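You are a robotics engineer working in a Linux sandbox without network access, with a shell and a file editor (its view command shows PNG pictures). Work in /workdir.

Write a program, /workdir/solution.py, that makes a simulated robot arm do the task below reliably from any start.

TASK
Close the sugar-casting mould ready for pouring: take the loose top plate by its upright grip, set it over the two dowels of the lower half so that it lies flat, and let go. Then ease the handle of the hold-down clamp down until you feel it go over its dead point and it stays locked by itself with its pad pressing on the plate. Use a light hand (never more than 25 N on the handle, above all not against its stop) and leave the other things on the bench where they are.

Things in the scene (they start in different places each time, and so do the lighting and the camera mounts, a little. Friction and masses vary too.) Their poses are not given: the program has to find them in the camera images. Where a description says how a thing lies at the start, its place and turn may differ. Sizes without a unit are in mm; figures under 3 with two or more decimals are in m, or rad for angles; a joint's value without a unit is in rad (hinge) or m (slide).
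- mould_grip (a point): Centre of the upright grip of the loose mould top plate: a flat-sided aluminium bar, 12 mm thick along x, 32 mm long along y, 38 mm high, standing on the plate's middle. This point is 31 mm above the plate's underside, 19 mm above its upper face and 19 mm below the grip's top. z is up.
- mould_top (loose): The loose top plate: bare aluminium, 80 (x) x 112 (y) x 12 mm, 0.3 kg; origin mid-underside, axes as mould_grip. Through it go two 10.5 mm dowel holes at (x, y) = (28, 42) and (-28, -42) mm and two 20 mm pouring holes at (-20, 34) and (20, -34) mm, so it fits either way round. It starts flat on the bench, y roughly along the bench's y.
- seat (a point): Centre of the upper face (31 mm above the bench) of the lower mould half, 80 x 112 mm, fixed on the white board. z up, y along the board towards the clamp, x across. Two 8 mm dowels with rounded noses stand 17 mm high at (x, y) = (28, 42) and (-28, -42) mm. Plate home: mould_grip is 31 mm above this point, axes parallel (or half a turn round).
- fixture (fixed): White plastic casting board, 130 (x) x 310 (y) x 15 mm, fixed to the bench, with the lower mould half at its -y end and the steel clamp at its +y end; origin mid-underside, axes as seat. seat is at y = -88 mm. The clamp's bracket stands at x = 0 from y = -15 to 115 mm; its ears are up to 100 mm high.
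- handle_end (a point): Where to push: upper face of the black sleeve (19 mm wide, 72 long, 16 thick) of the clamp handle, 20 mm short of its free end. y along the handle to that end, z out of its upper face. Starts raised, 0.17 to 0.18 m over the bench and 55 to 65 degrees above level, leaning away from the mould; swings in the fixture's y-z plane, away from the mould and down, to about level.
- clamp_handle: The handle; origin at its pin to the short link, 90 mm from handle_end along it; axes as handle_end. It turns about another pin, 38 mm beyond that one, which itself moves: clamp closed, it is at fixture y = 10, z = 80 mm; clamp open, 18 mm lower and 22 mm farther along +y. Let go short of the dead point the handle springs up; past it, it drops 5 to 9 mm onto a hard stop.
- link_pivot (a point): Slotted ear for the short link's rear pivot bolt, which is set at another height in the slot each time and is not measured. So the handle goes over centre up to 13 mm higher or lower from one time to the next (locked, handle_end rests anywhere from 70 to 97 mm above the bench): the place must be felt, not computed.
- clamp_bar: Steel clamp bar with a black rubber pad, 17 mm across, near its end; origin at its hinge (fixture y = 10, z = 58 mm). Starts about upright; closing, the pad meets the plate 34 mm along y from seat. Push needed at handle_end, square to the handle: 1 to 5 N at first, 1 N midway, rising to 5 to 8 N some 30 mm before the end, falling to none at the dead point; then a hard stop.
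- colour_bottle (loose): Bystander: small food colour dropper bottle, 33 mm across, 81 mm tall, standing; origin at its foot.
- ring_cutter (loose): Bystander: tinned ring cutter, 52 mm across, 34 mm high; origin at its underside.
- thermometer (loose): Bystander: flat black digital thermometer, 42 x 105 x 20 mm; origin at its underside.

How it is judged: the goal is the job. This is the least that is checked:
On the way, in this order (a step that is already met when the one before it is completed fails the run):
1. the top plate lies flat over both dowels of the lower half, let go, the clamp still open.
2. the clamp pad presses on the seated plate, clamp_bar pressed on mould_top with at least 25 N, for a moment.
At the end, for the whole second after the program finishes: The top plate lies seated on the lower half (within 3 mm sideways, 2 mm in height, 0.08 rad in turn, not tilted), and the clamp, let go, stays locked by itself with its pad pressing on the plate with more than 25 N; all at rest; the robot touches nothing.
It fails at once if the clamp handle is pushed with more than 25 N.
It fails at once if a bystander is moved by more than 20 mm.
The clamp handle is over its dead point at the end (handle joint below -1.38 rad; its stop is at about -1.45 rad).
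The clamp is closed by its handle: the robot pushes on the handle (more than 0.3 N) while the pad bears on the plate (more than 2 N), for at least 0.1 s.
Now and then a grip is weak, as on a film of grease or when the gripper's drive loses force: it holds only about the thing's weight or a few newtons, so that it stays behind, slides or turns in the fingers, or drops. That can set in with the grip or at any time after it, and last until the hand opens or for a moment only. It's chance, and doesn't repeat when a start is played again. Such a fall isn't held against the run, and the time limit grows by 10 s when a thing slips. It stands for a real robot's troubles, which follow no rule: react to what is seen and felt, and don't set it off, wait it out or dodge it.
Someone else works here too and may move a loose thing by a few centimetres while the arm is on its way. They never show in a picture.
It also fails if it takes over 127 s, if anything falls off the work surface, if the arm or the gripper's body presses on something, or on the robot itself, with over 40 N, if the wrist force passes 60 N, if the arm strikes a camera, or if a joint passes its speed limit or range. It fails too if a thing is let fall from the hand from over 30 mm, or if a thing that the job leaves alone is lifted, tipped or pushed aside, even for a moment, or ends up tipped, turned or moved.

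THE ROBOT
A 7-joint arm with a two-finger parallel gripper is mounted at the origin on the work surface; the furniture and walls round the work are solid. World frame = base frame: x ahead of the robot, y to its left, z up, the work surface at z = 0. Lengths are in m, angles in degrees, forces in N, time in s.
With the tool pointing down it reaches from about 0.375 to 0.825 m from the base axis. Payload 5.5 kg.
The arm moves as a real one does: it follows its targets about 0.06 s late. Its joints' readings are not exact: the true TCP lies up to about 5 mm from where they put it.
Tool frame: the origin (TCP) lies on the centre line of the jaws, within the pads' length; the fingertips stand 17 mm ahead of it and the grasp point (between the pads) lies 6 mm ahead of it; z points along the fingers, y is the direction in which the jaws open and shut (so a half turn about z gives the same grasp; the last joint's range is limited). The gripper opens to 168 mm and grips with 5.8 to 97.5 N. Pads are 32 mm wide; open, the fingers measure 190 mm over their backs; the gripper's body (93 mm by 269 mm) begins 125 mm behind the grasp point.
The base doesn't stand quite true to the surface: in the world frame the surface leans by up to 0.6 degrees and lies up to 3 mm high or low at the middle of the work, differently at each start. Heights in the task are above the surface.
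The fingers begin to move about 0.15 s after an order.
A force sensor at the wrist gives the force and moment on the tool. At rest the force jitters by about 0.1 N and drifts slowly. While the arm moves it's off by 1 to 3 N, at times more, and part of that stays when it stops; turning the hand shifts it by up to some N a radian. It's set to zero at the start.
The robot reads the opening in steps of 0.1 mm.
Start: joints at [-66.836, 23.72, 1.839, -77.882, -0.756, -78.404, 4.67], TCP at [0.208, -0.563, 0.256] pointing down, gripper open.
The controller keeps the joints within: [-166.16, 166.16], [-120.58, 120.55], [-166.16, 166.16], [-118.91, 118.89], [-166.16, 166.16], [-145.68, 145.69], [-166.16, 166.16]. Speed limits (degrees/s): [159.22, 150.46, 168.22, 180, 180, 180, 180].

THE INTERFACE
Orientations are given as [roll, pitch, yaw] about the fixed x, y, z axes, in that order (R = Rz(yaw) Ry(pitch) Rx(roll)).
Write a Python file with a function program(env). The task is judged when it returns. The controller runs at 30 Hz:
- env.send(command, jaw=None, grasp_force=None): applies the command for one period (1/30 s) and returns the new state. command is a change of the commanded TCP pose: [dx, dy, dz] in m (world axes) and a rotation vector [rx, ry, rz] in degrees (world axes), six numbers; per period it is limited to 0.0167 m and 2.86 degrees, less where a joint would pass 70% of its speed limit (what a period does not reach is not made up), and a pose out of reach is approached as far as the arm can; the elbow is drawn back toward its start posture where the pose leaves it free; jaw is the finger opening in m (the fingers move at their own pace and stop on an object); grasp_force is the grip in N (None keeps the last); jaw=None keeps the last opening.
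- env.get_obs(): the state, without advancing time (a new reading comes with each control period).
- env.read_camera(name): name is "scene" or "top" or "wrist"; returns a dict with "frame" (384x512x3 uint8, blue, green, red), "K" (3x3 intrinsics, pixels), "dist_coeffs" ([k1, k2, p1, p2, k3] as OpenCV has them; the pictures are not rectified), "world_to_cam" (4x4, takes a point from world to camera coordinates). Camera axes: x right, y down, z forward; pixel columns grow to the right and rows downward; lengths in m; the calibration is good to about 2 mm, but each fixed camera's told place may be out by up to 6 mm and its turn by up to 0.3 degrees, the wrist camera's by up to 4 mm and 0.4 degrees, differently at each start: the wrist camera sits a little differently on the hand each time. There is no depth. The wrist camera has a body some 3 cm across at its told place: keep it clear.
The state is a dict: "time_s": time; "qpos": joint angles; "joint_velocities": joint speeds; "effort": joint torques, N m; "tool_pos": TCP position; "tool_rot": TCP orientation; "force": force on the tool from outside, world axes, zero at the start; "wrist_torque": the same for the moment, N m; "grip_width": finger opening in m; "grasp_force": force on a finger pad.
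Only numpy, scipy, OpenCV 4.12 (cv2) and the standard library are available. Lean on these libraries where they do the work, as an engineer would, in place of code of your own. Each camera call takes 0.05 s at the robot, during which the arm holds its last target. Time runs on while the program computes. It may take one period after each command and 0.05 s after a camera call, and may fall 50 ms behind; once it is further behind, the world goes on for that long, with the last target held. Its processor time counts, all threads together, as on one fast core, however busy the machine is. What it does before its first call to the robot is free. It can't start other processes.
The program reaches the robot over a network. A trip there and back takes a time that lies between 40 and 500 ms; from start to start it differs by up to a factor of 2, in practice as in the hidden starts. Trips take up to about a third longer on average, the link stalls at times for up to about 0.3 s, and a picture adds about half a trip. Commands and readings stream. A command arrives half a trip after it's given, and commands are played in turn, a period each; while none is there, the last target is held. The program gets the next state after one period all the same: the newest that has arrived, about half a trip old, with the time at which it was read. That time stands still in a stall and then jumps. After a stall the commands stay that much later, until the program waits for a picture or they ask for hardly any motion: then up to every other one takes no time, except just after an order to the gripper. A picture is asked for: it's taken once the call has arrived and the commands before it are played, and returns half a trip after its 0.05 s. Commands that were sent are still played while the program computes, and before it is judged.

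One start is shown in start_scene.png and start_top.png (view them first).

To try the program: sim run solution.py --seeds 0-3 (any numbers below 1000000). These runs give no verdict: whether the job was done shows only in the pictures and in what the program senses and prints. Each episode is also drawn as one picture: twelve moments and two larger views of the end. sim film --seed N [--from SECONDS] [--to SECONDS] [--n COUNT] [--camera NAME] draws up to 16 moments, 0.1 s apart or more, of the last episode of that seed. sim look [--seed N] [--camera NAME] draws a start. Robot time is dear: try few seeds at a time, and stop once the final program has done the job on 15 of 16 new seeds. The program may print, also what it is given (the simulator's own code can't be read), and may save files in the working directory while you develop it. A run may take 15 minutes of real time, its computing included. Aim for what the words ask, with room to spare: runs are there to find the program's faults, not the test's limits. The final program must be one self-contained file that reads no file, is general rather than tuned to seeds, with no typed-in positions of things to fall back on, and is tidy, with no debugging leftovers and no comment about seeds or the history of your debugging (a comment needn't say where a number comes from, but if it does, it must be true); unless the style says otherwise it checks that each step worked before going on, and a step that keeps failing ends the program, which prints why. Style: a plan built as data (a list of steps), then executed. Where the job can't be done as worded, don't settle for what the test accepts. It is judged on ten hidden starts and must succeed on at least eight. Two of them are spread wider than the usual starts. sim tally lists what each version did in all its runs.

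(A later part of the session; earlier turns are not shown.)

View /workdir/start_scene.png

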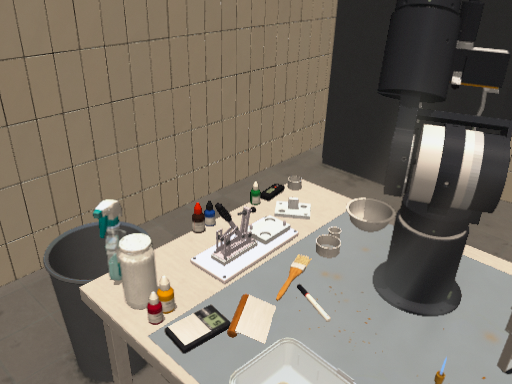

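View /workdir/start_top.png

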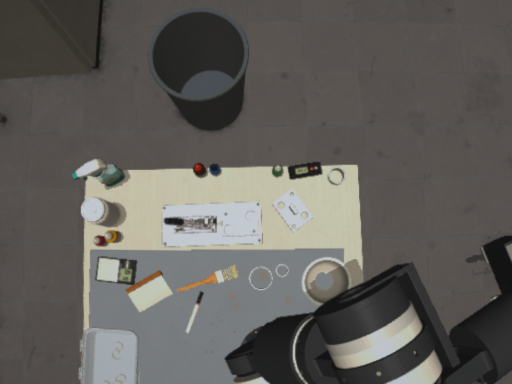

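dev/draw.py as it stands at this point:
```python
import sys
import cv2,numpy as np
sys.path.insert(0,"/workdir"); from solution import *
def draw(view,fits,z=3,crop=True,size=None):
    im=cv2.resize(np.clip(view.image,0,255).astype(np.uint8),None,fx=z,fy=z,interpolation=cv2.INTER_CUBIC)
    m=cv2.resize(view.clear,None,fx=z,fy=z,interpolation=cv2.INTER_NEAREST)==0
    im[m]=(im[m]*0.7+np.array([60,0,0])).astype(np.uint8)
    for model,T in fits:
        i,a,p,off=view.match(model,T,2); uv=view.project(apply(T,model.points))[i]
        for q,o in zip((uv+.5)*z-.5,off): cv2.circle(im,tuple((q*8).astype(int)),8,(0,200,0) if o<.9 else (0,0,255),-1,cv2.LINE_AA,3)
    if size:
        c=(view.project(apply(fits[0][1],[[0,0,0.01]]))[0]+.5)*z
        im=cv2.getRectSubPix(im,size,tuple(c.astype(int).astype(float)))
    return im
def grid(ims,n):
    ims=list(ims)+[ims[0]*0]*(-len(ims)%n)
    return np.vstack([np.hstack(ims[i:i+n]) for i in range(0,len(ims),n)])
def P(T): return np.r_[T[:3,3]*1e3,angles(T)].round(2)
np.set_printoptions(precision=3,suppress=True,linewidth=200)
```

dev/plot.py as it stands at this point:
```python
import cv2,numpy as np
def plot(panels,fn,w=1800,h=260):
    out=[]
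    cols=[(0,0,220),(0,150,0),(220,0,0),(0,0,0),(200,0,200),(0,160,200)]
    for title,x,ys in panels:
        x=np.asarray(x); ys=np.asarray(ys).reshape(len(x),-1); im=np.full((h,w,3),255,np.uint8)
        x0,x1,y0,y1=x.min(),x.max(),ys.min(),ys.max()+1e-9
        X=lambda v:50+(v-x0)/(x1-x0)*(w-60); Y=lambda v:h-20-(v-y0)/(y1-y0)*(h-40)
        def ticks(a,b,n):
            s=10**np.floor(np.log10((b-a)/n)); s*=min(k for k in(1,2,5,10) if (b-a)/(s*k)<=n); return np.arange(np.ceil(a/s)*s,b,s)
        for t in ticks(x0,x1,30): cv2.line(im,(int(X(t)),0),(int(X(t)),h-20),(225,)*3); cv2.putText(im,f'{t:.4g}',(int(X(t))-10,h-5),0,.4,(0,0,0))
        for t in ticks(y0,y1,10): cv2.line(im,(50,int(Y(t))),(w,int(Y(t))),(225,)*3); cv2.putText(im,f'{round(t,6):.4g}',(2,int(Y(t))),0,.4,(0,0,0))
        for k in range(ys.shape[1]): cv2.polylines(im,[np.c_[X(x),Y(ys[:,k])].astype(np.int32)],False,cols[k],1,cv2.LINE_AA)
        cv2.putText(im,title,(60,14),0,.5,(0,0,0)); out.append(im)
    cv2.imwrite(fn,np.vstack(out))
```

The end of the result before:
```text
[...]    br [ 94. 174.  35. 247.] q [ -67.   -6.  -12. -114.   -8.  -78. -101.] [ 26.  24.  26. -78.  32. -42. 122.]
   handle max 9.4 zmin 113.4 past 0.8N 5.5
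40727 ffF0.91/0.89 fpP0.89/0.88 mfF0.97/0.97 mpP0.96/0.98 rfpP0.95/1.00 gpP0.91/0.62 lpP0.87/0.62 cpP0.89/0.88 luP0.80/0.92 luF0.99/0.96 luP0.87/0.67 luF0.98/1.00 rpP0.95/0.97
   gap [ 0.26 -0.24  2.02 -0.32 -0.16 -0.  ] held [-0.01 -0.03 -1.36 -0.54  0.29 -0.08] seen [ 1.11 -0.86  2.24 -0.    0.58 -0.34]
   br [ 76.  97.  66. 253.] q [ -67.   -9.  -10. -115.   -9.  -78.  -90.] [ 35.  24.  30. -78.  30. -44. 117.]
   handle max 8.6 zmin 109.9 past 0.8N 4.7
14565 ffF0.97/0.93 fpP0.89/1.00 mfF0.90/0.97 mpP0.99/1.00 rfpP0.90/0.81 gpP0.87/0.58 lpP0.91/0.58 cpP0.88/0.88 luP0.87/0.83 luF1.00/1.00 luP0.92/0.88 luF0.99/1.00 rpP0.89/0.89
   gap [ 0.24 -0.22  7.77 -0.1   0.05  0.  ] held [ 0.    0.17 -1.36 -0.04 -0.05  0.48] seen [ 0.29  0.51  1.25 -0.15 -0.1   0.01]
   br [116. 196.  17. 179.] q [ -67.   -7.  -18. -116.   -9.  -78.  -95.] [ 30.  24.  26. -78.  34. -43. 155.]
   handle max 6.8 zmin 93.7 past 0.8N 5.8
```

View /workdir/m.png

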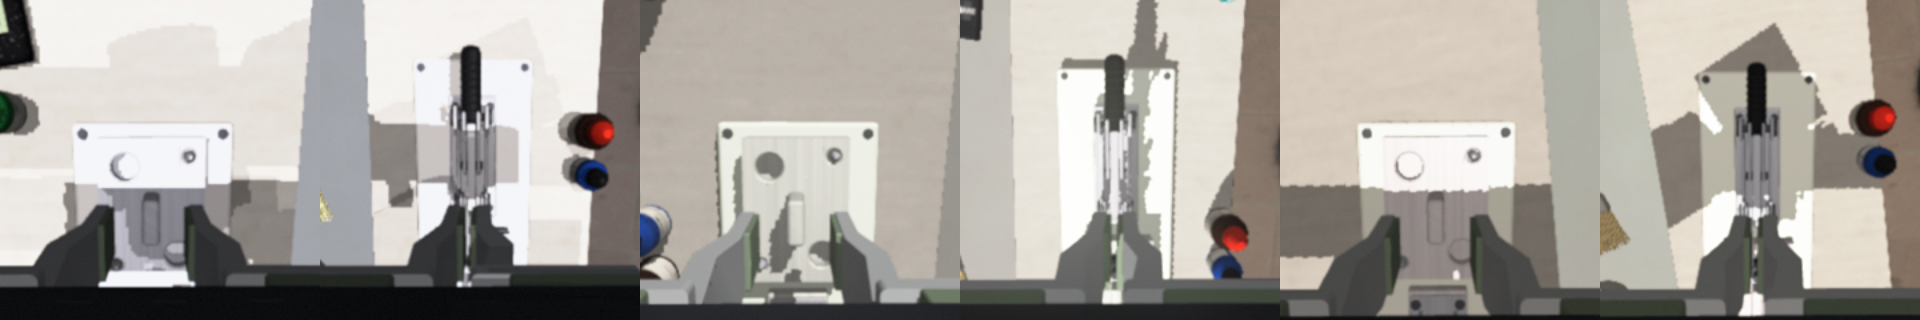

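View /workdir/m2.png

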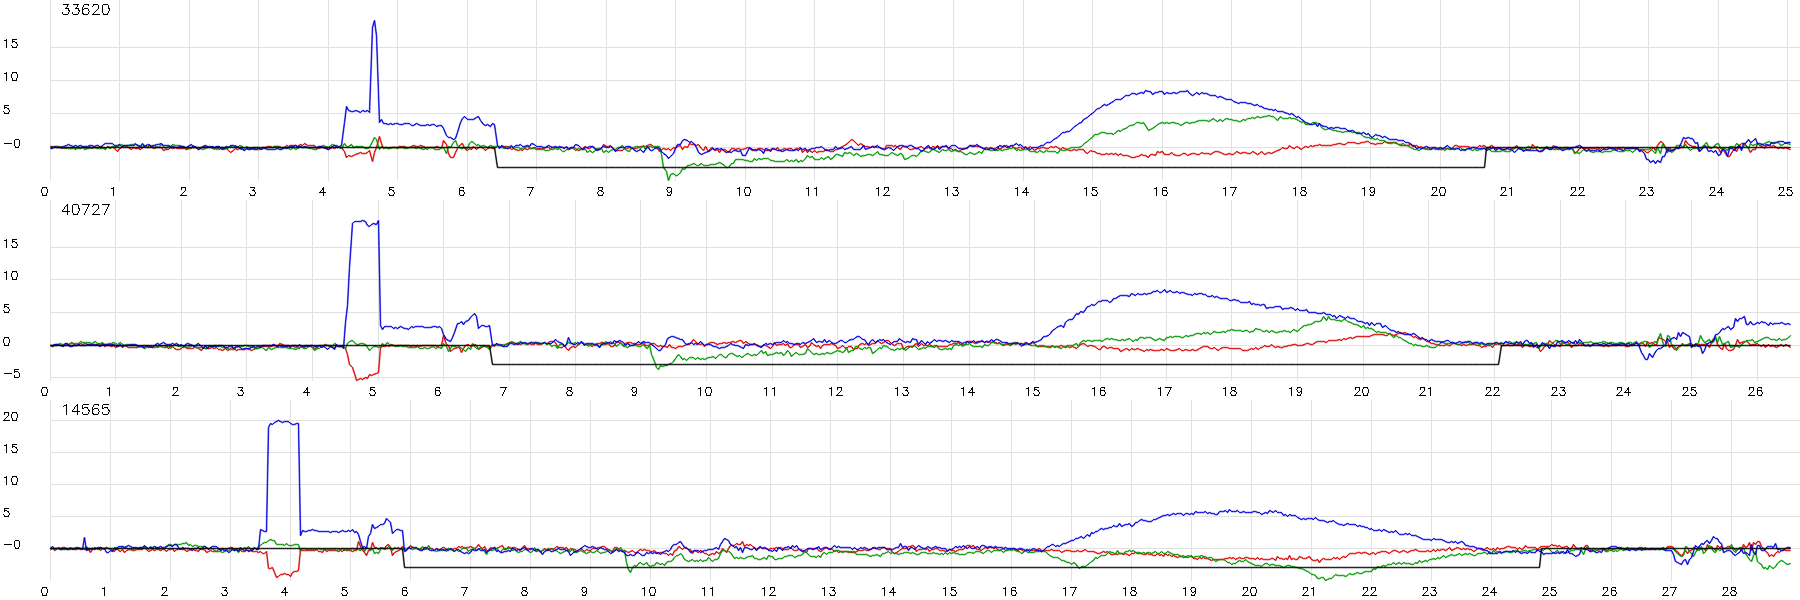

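```bash
cd /workdir; python3 dev/show.py 33620 | cut -c1-250 | grep -E "lift|grasp|put"; cat > dev/t10.py <<'E'
import sys; sys.path.insert(0,'dev')
from draw import *
from plot import plot
import pickle
D=pickle.load(open('data/14565.pkl','rb'))
for l in [l for l in D['log'] if l[0]=='seat_plate'][5:26]: print(l[2]['time_s'],l[2]['tool_pos']*1e3,l[2]['force'],round(l[2]['grasp_force'],2),l[2]['grip_width'])
D=pickle.load(open('data/33620.pkl','rb'))
L=[l for l in D['log'] if 12<l[2]['time_s']<34]; t=[l[2]['time_s'] for l in L]
plot([('f',t,[l[2]['force'] for l in L]),('z',t,[min(l[2]['tool_pos'][2],.1) for l in L]),('g',t,[l[2]['grasp_force'] for l in L])],'m2.png')
E
python3 dev/t10.py
```

View /workdir/m.png

View /workdir/m2.png

```text
grasp_plate      True    11.2  14.8 F [463.94 131.63  -3.87   1.09  -0.36   0.03] P [ 410.34 -177.89   -2.8     0.52   -0.22  -51.36] H [-0.    0.38 -0.87  0.53 -0.24  0.24] 
lift_plate       False   14.8  16.3 F [463.94 131.63  -3.87   1.09  -0.36   0.03] P [ 410.34 -177.89   -2.8     0.52   -0.22  -51.36] H [  0.08   0.56 -20.45   0.53  -0.24   0.24] 
put_down         True    16.3  18.2 F [463.94 131.63  -3.87   1.09  -0.36   0.03] P [ 410.66 -177.85   -4.77    0.      0.    -51.11] H  
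grasp_plate      True    24.4  28.1 F [463.94 131.63  -3.87   1.09  -0.36   0.03] P [ 409.89 -178.54   -3.95   -0.34   -0.15  -51.31] H [-0.    0.29  0.06 -0.13 -0.21  0.17] 
lift_plate       True    28.1  30.5 F [463.94 131.63  -3.87   1.09  -0.36   0.03] P [ 409.89 -178.54   -3.95   -0.34   -0.15  -51.31] H [ 0.01  0.29 -2.43 -0.13 -0.21  0.17] 
6 grasp_plate P [ 413.07 -180.92   -3.19    0.47   -0.24  -51.12] [(0.76, 0.46)]
7 lift_plate P [ 411.42 -178.05   -4.07    0.55   -0.32  -51.11] [(0.09, 0.12), (0.09, 0.12), (0.76, 0.5), (0.75, 0.5), (0.75, 0.5), (0.75, 0.5)]
10 grasp_plate P [ 410.16 -178.7    -3.38   -0.19   -0.21  -51.15] [(0.81, 0.46)]
11 lift_plate P [ 410.47 -178.6    15.12   -0.14   -0.25  -51.13] [(0.81, 0.5), (0.81, 0.5), (0.81, 0.5), (0.81, 0.5), (0.82, 0.46), (0.5, 0.79)]
26.625 [436.969  44.339  96.319] [ 1.816 -3.319 -2.684] 17.95 0.011978
26.6667 [436.876  44.349  96.243] [ 1.983 -3.288 -2.687] 17.95 0.011978
26.7 [436.824  44.36   96.198] [ 1.999 -3.298 -2.478] 17.95 0.011978
26.7333 [436.786  44.372  96.165] [ 1.731 -3.168 -2.627] 17.95 0.011978
26.7667 [436.763  44.375  96.139] [ 1.687 -3.269 -2.628] 17.95 0.011978
26.7917 [436.767  44.382  96.134] [ 1.674 -3.166 -2.431] 8.53 0.011978
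26.825 [436.77   44.385  96.134] [ 1.817 -3.241 -2.692] 7.99 0.011978
26.8583 [436.788  44.383  96.145] [ 1.632 -3.266 -2.55 ] 7.99 0.011978
26.9 [436.805  44.382  96.16 ] [ 1.669 -3.189 -2.426] 7.99 0.011978
26.925 [436.824  44.375  96.17 ] [ 1.76  -3.1   -2.497] 7.99 0.011978
26.95 [436.837  44.376  96.178] [ 1.609 -3.2   -2.543] 7.99 0.011978
26.9917 [436.846  44.371  96.184] [ 1.79  -3.21  -2.683] 7.99 0.011978
27.0333 [436.892  44.359  96.212] [ 1.644 -3.143 -0.891] 8.01 0.011978
27.0583 [436.877  44.372  96.2  ] [ 1.666 -2.968 -2.847] 7.99 0.011978
27.1 [436.862  44.366  96.189] [ 1.653 -3.218 -2.699] 8.0 0.011978
27.125 [436.846  44.361  96.179] [ 1.224 -3.209 -2.738] 8.0 0.011978
27.1667 [436.859  44.36   96.18 ] [ 1.559 -3.277 -2.606] 8.0 0.011978
27.1917 [436.87   44.367  96.184] [ 1.902 -3.243 -2.695] 8.0 0.011978
27.2333 [436.875  44.359  96.18 ] [ 1.786 -3.173 -2.461] 8.0 0.011978
27.2667 [436.869  44.365  96.167] [ 1.84  -3.303 -2.383] 8.0 0.011978
27.2917 [436.815  44.358  96.116] [ 1.528 -3.131 -2.425] 8.0 0.011978
```

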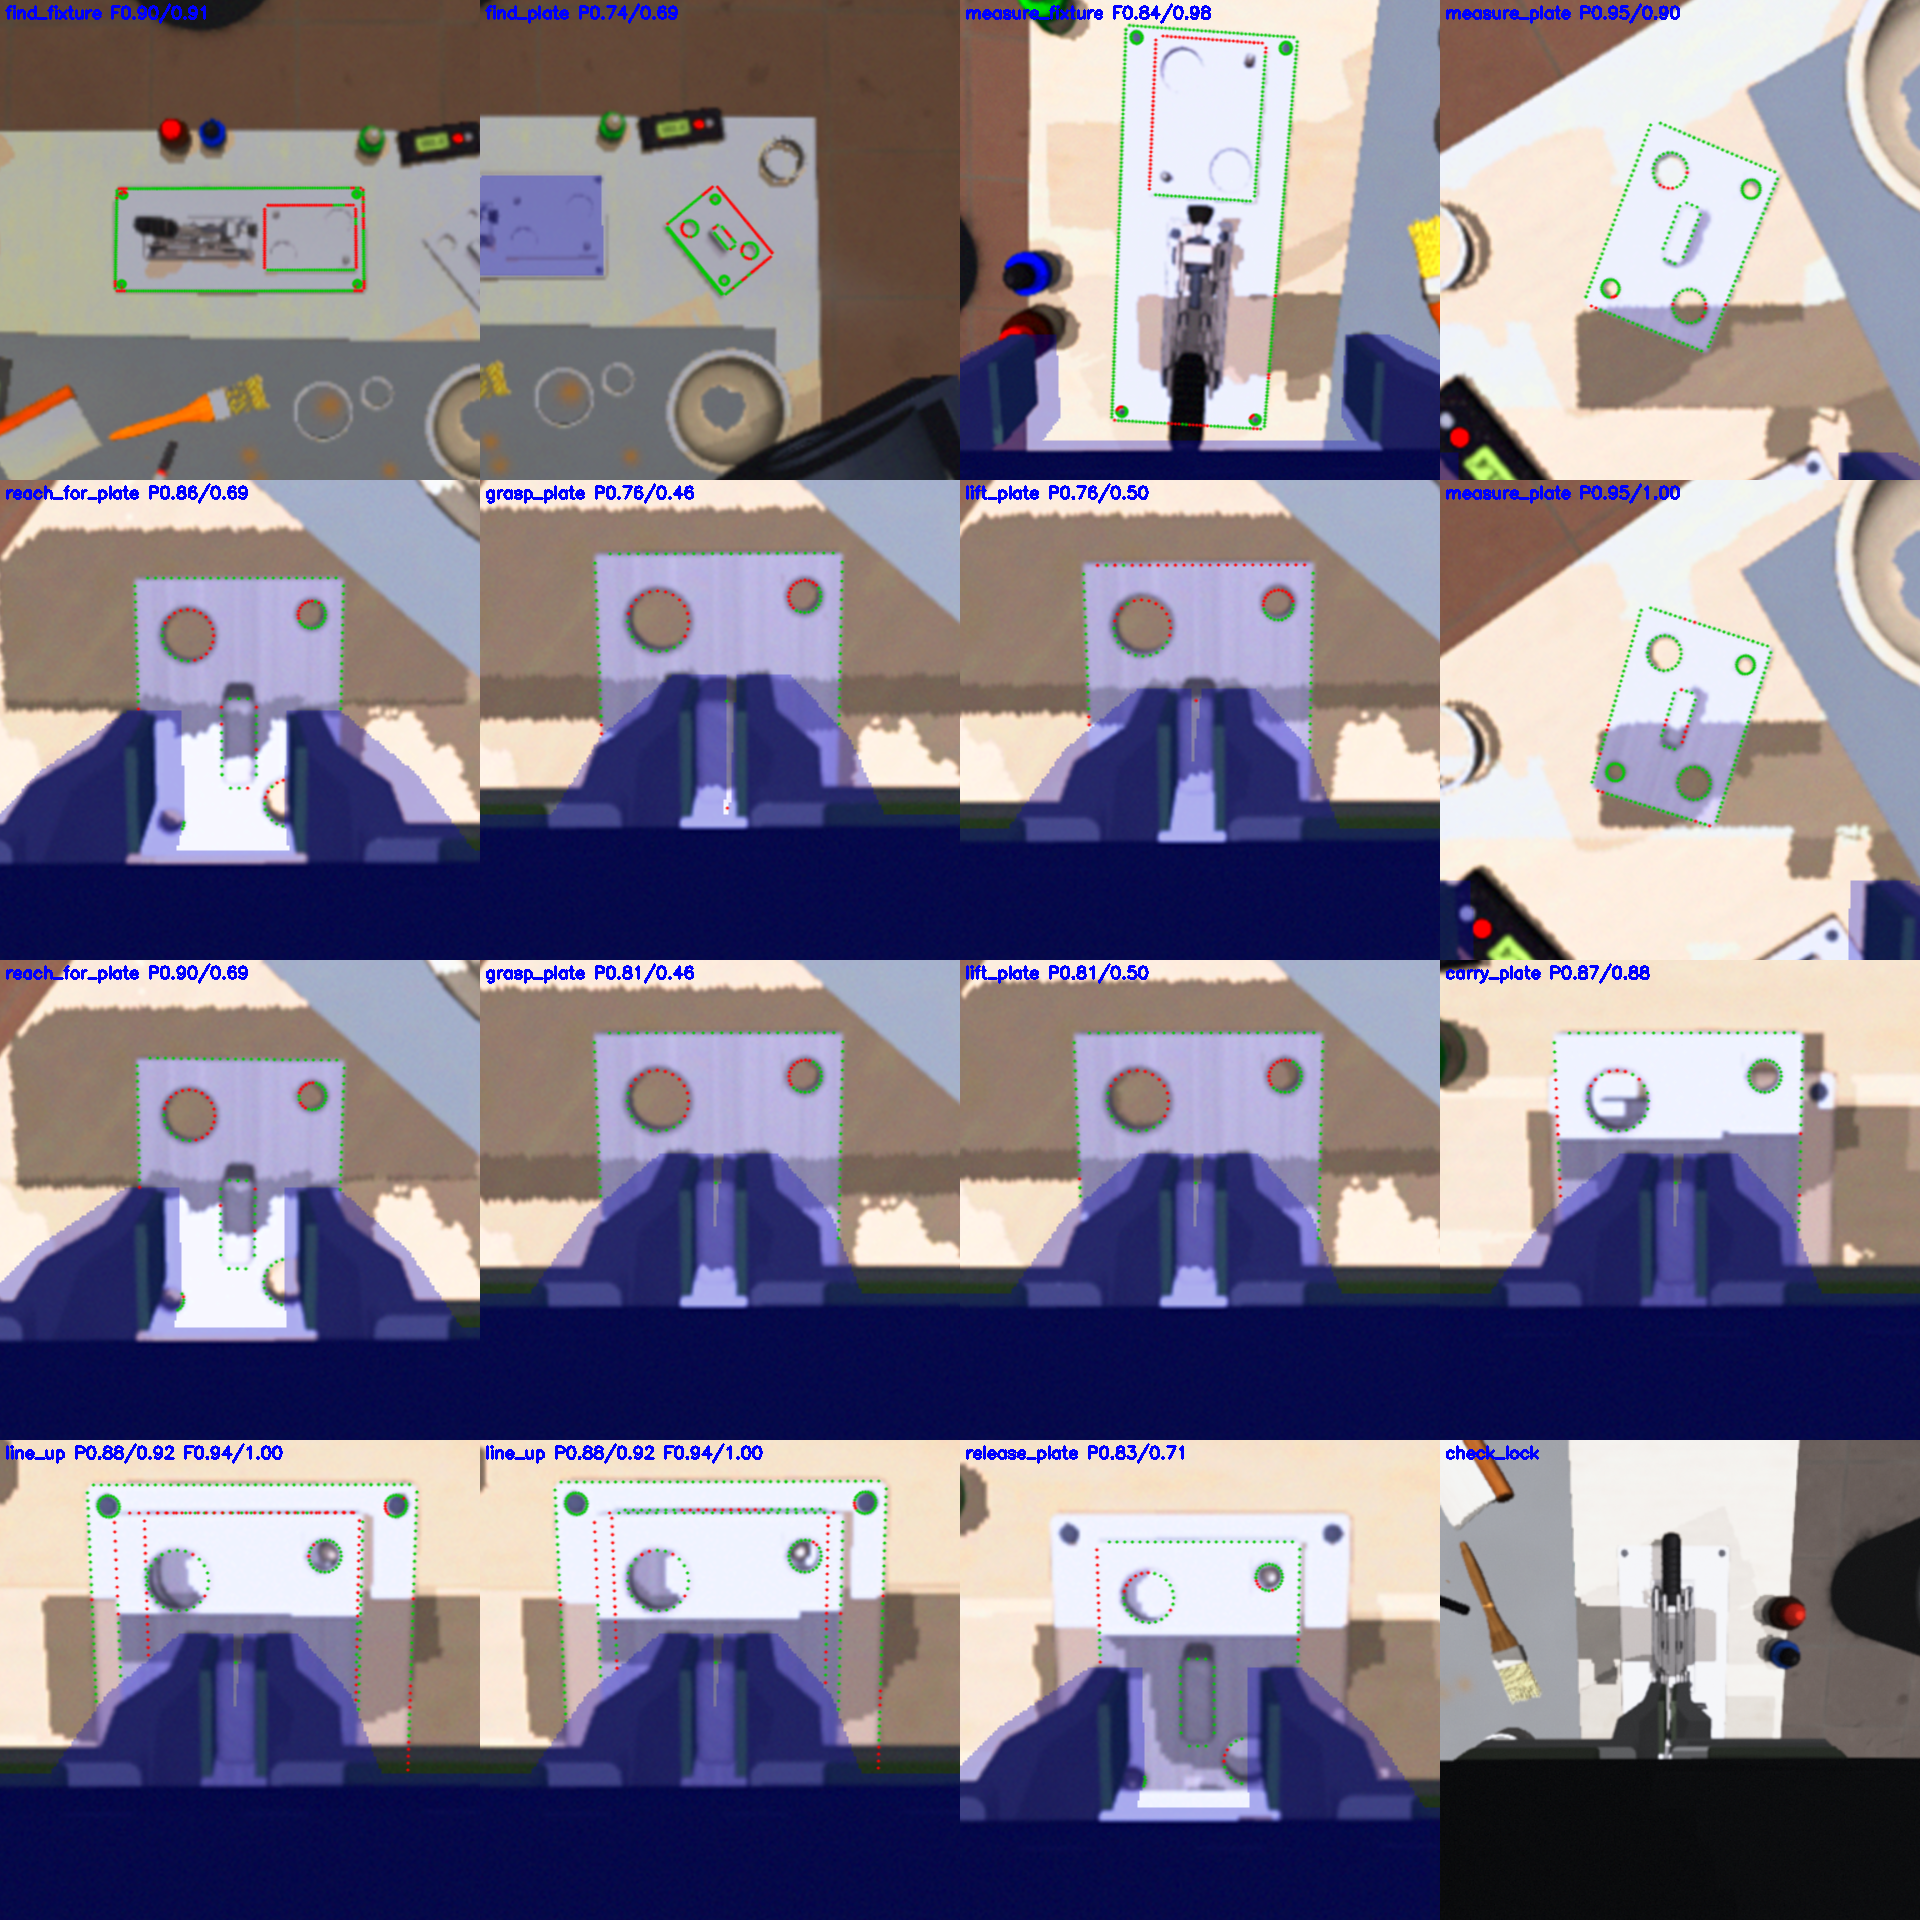

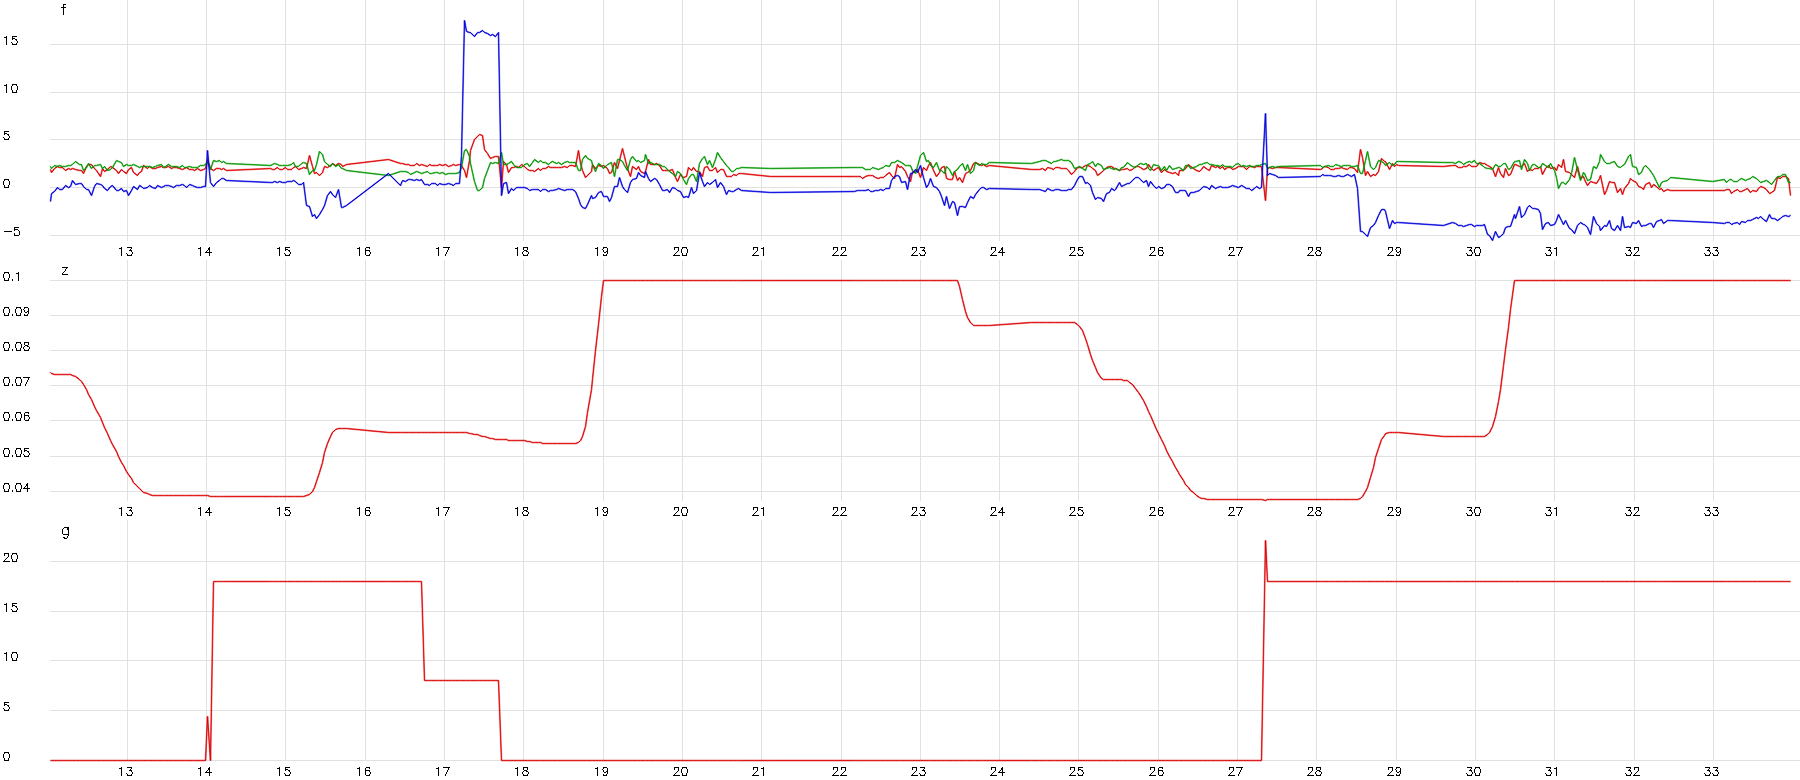

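```bash
cd /workdir; cat > dev/t11.py <<'E'
import sys; sys.path.insert(0,'dev')
from draw import *
import pickle
ims=[]
for tag,i in (('33620',6),('a1',6),('a0',6),('14565',6)):
    D=pickle.load(open(f'data/{tag}.pkl','rb')); f=[f for f in D['fits'] if f[0]==i][0]
    v=View(D['pics'][i][2]); v.from_world=f[6]
    im=v.rectify(D['pics'][i][2]['frame'].astype(np.float32),f[2]@shift(0,-35,12),(900,500),.0001)
    m=np.median(im); im=np.clip((im-m)*4+150,0,255).astype(np.uint8)
    for p in PLATE.points[abs(PLATE.points[:,2]-.012)<1e-4]: cv2.circle(im,(int(450+p[0]*1e4),int(250+(p[1]+.035)*1e4)),2,(0,0,255),-1)
    ims.append(im)
cv2.imwrite('m.png',grid(ims,2))
E
python3 dev/t11.py
```

View /workdir/m.png

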